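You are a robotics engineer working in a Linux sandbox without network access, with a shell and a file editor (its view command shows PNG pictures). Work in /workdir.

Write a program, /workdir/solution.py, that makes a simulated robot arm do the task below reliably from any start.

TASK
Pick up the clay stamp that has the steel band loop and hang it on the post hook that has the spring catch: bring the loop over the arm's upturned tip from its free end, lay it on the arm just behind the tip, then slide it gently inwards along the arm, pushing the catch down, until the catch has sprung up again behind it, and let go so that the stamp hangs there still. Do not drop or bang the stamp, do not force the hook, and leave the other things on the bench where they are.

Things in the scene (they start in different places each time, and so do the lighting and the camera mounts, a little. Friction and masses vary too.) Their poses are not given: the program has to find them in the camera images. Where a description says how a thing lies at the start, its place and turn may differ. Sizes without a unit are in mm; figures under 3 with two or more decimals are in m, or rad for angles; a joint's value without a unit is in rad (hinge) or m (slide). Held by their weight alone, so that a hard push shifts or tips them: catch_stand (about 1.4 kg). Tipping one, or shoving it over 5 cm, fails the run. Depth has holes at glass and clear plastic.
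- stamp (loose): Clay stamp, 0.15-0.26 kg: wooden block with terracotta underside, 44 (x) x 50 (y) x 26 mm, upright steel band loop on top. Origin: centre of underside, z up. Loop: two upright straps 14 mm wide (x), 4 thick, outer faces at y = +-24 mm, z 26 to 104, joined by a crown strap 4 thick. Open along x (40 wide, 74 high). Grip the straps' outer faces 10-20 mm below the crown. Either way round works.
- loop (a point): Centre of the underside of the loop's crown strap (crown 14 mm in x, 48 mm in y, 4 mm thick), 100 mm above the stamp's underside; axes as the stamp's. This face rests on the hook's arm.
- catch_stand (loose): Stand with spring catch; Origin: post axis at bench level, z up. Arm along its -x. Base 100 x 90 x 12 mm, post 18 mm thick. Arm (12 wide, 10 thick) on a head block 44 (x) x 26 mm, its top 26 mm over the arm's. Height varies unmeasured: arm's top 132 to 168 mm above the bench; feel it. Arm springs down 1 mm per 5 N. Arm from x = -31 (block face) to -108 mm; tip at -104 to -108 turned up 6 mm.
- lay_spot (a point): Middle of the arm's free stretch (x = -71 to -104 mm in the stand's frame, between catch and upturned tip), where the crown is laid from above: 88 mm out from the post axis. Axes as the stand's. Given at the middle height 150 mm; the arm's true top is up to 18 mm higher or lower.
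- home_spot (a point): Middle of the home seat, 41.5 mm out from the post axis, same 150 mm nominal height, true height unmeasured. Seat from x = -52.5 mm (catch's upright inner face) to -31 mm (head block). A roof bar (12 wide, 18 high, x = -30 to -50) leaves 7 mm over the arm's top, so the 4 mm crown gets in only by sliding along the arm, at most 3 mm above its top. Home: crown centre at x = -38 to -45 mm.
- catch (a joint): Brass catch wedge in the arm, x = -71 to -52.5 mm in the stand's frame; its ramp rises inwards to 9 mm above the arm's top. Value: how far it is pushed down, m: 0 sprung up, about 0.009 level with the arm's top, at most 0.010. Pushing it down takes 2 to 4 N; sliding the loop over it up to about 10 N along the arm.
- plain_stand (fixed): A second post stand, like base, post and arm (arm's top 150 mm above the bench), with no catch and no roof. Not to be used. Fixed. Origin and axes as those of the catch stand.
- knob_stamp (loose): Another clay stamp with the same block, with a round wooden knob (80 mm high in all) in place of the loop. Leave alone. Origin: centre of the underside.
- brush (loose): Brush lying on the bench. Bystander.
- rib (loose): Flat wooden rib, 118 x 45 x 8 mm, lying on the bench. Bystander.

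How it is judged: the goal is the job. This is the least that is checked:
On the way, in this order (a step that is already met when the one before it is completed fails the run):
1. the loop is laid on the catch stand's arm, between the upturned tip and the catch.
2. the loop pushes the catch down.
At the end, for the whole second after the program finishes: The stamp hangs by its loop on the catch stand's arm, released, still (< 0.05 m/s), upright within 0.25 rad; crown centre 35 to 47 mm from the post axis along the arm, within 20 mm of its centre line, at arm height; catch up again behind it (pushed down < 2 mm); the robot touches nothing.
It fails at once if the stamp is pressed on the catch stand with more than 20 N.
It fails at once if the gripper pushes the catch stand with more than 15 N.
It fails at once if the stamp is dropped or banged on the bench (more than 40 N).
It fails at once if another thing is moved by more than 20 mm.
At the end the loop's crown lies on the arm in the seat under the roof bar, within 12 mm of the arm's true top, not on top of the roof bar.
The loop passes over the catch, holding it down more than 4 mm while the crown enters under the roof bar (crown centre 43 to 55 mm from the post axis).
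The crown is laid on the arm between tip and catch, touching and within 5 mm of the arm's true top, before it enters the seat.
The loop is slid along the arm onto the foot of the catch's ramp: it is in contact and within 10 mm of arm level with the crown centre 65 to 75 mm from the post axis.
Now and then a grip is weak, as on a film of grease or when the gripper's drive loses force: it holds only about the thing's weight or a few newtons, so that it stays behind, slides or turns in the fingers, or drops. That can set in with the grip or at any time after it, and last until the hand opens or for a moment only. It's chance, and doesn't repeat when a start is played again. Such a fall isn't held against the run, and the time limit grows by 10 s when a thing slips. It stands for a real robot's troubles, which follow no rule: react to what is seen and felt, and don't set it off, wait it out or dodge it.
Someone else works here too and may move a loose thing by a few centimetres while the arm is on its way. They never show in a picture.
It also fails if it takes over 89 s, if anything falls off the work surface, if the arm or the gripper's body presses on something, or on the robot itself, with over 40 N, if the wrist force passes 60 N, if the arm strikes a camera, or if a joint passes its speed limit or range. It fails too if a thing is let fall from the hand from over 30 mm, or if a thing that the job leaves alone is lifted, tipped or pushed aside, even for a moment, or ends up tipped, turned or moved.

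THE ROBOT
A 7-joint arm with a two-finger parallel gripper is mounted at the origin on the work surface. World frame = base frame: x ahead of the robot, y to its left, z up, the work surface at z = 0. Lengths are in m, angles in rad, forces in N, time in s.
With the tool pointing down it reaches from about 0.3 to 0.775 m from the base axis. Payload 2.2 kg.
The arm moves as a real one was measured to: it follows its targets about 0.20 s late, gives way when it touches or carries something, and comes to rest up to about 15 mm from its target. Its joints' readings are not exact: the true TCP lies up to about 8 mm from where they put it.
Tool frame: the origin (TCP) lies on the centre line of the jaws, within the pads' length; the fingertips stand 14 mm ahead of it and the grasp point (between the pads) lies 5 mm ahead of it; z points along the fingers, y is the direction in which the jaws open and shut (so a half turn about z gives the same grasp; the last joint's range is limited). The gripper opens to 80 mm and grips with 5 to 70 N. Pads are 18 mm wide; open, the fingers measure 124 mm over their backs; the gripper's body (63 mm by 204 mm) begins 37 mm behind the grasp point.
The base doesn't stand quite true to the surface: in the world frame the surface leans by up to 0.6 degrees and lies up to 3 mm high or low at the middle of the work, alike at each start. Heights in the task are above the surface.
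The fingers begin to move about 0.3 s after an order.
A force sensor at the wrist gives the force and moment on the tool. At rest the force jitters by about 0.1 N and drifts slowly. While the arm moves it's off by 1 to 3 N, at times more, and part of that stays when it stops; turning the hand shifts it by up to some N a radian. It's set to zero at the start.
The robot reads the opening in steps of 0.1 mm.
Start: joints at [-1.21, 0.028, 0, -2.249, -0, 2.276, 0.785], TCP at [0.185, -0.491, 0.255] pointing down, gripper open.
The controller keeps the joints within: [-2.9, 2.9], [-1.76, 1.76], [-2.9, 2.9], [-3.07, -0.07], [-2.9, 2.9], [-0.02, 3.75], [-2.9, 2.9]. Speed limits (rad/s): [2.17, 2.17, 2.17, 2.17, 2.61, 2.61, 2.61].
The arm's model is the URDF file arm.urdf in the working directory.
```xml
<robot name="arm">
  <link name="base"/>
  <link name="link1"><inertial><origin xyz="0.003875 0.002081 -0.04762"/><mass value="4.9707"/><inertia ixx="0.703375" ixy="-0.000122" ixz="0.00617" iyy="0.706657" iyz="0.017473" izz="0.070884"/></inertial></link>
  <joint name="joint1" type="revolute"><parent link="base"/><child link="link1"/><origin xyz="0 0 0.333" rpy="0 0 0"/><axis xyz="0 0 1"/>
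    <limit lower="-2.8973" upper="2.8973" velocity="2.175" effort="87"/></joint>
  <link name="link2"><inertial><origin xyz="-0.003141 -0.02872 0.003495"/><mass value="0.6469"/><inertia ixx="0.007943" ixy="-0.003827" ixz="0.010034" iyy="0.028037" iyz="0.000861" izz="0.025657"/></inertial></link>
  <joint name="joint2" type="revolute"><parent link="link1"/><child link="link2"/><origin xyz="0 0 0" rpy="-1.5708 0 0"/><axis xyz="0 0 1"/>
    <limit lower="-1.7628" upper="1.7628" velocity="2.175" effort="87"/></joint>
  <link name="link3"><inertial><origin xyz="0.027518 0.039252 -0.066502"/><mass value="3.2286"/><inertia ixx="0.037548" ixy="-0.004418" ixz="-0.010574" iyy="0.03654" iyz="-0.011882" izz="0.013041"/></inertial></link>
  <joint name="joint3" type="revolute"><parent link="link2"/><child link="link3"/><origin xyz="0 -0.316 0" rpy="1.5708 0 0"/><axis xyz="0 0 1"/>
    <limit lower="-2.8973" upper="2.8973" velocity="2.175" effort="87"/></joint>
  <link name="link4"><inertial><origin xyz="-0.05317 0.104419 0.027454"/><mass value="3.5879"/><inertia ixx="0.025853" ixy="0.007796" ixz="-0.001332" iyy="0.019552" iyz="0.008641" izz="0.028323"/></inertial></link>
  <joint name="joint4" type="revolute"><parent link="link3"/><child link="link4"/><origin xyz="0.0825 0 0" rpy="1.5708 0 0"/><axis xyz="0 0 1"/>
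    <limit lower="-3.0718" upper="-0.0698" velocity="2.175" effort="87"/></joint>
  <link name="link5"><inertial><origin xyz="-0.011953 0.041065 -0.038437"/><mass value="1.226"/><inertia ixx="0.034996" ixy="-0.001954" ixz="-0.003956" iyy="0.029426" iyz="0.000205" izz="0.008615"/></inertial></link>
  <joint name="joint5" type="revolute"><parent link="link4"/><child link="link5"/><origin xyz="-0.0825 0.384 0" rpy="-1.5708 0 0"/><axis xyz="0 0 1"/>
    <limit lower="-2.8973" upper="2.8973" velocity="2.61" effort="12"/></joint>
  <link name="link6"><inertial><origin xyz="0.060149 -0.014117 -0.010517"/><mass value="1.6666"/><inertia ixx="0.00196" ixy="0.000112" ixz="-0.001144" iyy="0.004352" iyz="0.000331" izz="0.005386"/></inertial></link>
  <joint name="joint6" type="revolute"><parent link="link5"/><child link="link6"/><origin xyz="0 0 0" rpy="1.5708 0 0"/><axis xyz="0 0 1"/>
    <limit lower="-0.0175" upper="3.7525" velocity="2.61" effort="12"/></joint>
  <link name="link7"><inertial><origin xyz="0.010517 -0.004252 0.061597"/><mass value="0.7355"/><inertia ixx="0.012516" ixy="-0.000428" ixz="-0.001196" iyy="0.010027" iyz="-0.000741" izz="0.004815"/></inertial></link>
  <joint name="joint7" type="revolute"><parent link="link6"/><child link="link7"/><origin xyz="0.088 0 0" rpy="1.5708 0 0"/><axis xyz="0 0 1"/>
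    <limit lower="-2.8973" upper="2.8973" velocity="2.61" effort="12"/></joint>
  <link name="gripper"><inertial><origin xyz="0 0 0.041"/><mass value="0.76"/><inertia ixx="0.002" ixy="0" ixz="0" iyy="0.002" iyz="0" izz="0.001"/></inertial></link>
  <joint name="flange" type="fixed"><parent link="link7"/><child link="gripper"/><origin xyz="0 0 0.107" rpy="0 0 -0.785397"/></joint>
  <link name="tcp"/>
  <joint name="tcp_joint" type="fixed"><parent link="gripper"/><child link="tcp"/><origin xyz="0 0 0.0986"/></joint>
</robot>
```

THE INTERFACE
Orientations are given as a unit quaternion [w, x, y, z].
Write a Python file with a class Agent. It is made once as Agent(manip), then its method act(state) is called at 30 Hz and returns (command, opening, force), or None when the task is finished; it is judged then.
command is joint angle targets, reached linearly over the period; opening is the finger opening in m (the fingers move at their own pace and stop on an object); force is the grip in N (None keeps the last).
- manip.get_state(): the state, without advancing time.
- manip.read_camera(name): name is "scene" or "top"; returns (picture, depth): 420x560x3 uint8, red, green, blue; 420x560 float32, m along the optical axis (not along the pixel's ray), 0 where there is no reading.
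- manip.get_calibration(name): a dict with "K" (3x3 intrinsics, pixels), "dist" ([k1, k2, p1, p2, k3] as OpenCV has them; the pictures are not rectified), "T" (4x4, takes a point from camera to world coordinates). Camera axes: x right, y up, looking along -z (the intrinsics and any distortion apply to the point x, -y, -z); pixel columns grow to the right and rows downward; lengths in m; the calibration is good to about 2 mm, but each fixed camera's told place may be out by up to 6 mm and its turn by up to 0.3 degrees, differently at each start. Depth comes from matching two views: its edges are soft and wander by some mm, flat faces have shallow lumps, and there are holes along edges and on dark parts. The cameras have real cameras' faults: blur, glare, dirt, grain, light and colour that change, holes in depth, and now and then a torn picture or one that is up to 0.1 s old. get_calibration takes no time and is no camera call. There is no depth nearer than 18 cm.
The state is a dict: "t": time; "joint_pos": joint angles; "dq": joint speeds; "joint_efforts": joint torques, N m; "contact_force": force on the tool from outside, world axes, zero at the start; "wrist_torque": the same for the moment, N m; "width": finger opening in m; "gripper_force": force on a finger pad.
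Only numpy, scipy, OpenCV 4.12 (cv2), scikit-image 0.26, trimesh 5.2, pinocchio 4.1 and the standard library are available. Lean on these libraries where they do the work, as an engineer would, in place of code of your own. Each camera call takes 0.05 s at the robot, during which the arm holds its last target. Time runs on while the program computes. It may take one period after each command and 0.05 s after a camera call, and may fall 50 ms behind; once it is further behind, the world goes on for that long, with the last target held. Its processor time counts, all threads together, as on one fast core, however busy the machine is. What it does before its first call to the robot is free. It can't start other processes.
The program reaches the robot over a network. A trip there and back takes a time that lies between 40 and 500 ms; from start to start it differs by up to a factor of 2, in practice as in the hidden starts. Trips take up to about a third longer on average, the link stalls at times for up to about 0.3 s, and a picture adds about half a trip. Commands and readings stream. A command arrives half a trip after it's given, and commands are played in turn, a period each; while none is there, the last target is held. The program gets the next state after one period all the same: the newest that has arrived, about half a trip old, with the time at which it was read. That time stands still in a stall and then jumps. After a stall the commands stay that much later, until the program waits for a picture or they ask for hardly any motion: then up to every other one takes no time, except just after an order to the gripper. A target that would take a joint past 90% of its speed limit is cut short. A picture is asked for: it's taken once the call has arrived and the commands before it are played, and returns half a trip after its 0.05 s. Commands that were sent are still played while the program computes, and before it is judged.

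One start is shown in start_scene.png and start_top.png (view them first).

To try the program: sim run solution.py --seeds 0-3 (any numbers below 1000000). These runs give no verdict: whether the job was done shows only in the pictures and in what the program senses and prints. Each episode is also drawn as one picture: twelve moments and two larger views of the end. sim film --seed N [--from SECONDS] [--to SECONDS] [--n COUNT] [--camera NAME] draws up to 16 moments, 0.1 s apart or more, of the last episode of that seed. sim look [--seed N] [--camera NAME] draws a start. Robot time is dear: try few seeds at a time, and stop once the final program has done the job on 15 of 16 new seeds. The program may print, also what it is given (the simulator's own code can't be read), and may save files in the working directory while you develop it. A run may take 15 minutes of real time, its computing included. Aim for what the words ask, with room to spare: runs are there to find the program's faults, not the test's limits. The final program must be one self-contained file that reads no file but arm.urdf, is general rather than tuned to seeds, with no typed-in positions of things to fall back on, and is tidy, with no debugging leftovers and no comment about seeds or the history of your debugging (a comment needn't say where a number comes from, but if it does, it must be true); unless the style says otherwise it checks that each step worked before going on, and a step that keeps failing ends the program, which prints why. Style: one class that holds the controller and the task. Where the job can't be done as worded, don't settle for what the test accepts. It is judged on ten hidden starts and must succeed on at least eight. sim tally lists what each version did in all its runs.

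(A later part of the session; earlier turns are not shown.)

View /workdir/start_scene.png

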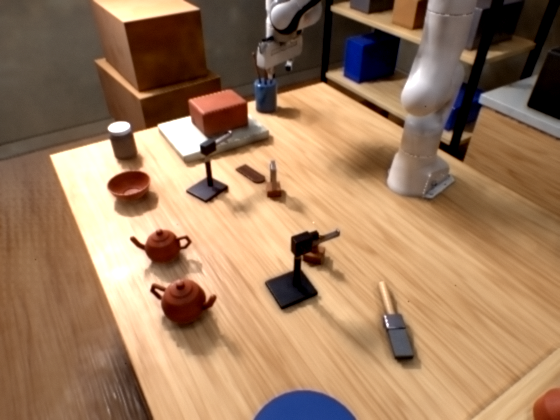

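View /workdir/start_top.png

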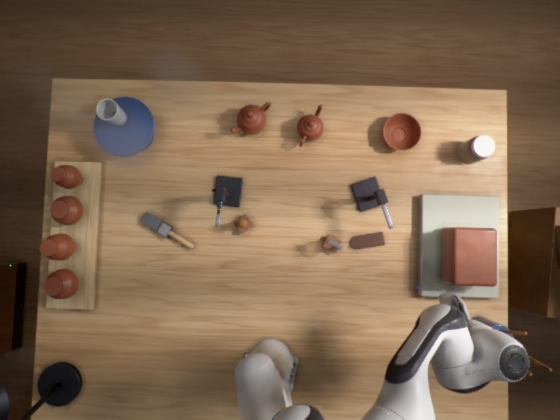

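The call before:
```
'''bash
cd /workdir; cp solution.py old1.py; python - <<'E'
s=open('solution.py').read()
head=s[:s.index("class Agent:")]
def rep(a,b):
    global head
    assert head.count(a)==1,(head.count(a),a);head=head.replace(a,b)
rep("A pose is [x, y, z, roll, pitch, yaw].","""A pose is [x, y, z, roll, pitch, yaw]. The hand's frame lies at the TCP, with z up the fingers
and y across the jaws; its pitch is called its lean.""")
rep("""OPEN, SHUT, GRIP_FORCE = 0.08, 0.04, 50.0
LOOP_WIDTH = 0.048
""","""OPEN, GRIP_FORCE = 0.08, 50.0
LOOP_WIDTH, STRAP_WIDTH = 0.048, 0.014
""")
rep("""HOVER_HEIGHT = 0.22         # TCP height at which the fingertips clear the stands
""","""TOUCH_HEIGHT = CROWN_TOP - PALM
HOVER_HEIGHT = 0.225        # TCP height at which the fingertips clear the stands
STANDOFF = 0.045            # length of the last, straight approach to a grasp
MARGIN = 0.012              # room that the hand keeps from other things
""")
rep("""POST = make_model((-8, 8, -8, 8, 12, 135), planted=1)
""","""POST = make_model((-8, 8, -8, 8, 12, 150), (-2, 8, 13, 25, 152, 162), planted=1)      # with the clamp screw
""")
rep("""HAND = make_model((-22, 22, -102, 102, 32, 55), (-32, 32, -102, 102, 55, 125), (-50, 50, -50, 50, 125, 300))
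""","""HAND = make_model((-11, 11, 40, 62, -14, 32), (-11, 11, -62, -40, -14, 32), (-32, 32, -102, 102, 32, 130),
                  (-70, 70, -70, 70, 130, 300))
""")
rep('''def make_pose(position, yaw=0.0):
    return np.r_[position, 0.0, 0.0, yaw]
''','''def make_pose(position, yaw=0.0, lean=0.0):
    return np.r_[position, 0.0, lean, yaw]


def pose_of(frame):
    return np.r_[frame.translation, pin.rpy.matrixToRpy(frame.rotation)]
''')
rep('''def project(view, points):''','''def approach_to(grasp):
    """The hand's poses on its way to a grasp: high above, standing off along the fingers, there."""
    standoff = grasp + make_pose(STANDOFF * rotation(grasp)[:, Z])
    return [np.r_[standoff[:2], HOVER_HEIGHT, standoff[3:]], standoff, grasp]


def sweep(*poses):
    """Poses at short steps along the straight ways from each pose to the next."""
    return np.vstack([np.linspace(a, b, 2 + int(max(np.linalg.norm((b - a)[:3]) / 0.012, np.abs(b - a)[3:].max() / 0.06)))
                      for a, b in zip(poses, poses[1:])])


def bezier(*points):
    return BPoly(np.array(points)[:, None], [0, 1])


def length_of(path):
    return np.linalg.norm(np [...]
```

View /workdir/pics/map.png

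```text
0 [ 0.6093  0.3028  0.0178  0.      0.     -0.3385] [0.4451 0.0836 0.     0.     0.     1.6401] [np.float64(1.64), np.float64(1.05), np.float64(0.42), np.float64(2.03)] True 6126 1.18
    room 0.0481 (array([0.4451, 0.0836, 0.099 , 0.    , 0.    , 1.6401]), 0.048, None) [-0.0875  0.      0.022 ] 0.05
1 [ 0.6204 -0.2927 -0.0174  0.      0.      0.3063] [ 0.546  -0.0701  0.      0.      0.      2.0766] [np.float64(1.73), np.float64(1.01), np.float64(0.33), np.float64(2.01)] True 5805 1.15
    room 0.0467 (array([ 0.546 , -0.0701,  0.099 ,  0.    ,  0.    ,  2.0766]), 0.048, None) [-0.0875  0.      0.022 ] 0.05
2 [ 0.6493  0.1892  0.0058  0.      0.     -0.2688] [ 0.4929 -0.1808  0.      0.      0.      1.6315] [np.float64(1.55), np.float64(1.02), np.float64(0.42), np.float64(1.71)] True 5918 1.17
    room -0.0082 (array([ 0.4929, -0.1808,  0.106 ,  0.    , -0.    ,  0.0607]), 0.014, array([-0.0563,  0.0207,  0.    ])) [-0.0875  0.      0.022 ] 0.24
3 [ 0.6398 -0.1951 -0.0146  0.      0.      0.06  ] [0.5803 0.1188 0.     0.     0.     0.7999] [np.float64(1.67), np.float64(1.16), np.float64(1.9)] True 5993 0.95
    room 0.043 (array([0.5803, 0.1188, 0.099 , 0.    , 0.    , 0.7999]), 0.048, None) [-0.0875  0.      0.022 ] 0.05
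4 [ 0.5924  0.1315  0.0018  0.      0.     -0.2822] [ 0.4828 -0.0008  0.      0.      0.      0.0006] [np.float64(1.07), np.float64(1.77), np.float64(1.07), np.float64(0.44), np.float64(1.95)] True 5821 1.3
    room 0.0145 (array([ 0.4828, -0.0008,  0.099 ,  0.    ,  0.    ,  0.0006]), 0.048, None) [-0.0875  0.      0.022 ] 0.05
5 [ 0.6301 -0.3029  0.0174  0.      0.     -0.1617] [0.5597 0.0097 0.     0.     0.     2.4804] [np.float64(1.6), np.float64(0.79), np.float64(0.36), np.float64(2.08)] True 5813 1.14
    room 0.0196 (array([0.5597, 0.0097, 0.099 , 0.    , 0.    , 2.4804]), 0.048, None) [-0.0875  0.      0.022 ] 0.05
6 [ 0.6347  0.1323 -0.0117  0.      0.     -0.0673] [ 0.6002 -0.1776  0.      0.      0.      1.9457] [np.float64(1.6), np.float64(1.07), np.float64(0.37), np.float64(0.37), np.float64(1.75)] True 5818 1.35
    room 0.0415 (array([ 0.6002, -0.1776,  0.099 ,  0.    ,  0.    ,  1.9457]), 0.048, None) [-0.0875  0.      0.022 ] 0.05
7 [ 0.6444 -0.302  -0.0031  0.      0.     -0.1805] [0.4598 0.1641 0.     0.     0.     0.9488] [np.float64(1.08), np.float64(1.75), np.float64(1.29), np.float64(2.22)] True 6056 1.09
    room -0.0015 (array([0.4598, 0.1641, 0.106 , 0.    , 0.    , 2.5196]), 0.014, array([-0.0377, -0.0134,  0.    ])) [-0.0875  0.      0.022 ] 0.12
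8 [ 0.6047  0.2722 -0.0012  0.      0.      0.2107] [0.5181 0.1963 0.     0.     0.     0.5748] [np.float64(1.53), np.float64(1.11), np.float64(0.48), np.float64(1.5)] False 5996 0.98
    room -0.0211 (array([ 0.5203,  0.1927,  0.1037,  0.    , -1.    ,  2.1456]), 0.014, array([-0.0561, -0.0213,  0.    ])) [-0.0875  0.      0.022 ] 0.29
    7.1333 [np.float64(1.47), np.float64(1.47)] [0.5181 0.1963 0.     0.     0.     0.5748]
 10.8 s  the stamp has been moved
    10.7583 [np.float64(0.93), np.float64(1.54)] [0.5263 0.2087 0.     0.     0.     0.6039]
    16.225 [np.float64(1.36), np.float64(1.45)] [0.5263 0.2087 0.     0.     0.     0.6039]
    19.075 [np.float64(1.52), np.float64(1.42)] [0.5263 0.2087 0.     0.     0.     0.6039]
    23.6333 [np.float64(1.31), np.float64(1.27)] [0.5263 0.2087 0.     0.     0.     0.6039]
    26.85 [np.float64(1.42), np.float64(1.42)] [0.5263 0.2087 0.     0.     0.     0.6039]
    30.5417 [np.float64(1.39), np.float64(1.39)] [0.5263 0.2087 0.     0.     0.     0.6039]
    34.8083 [np.float64(1.45), np.float64(1.45)] [0.5263 0.2087 0.     0.     0.     0.6039]
    39.7667 [np.float64(1.36), np.float64(1.36)] [0.5263 0.2087 0.     0.     0.     0.6039]
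    43.4833 [np.float64(1.43), np.float64(1.36)] [0.5263 0.2087 0.     0.     0.     0.6039]
    47.6917 [np.float64(1.45), np.float64(1.38)] [0.5263 0.2087 0.     0.     0.     0.6039]
9 [ 0.679  -0.2182 -0.0019  0.      0.      0.1929] [ 0.5718 -0.177   0.      0.      0.      2.9553] [np.float64(1.61), np.float64(0.99), np.float64(0.38), np.float64(1.97)] True 5887 1.02
    room -0.0215 (array([ 0.5726, -0.1729,  0.1037,  0.    ,  1.    ,  1.3845]), 0.014, array([-0.0573,  0.0177,  0.    ])) [-0.0875  0.      0.022 ] 0.26
```

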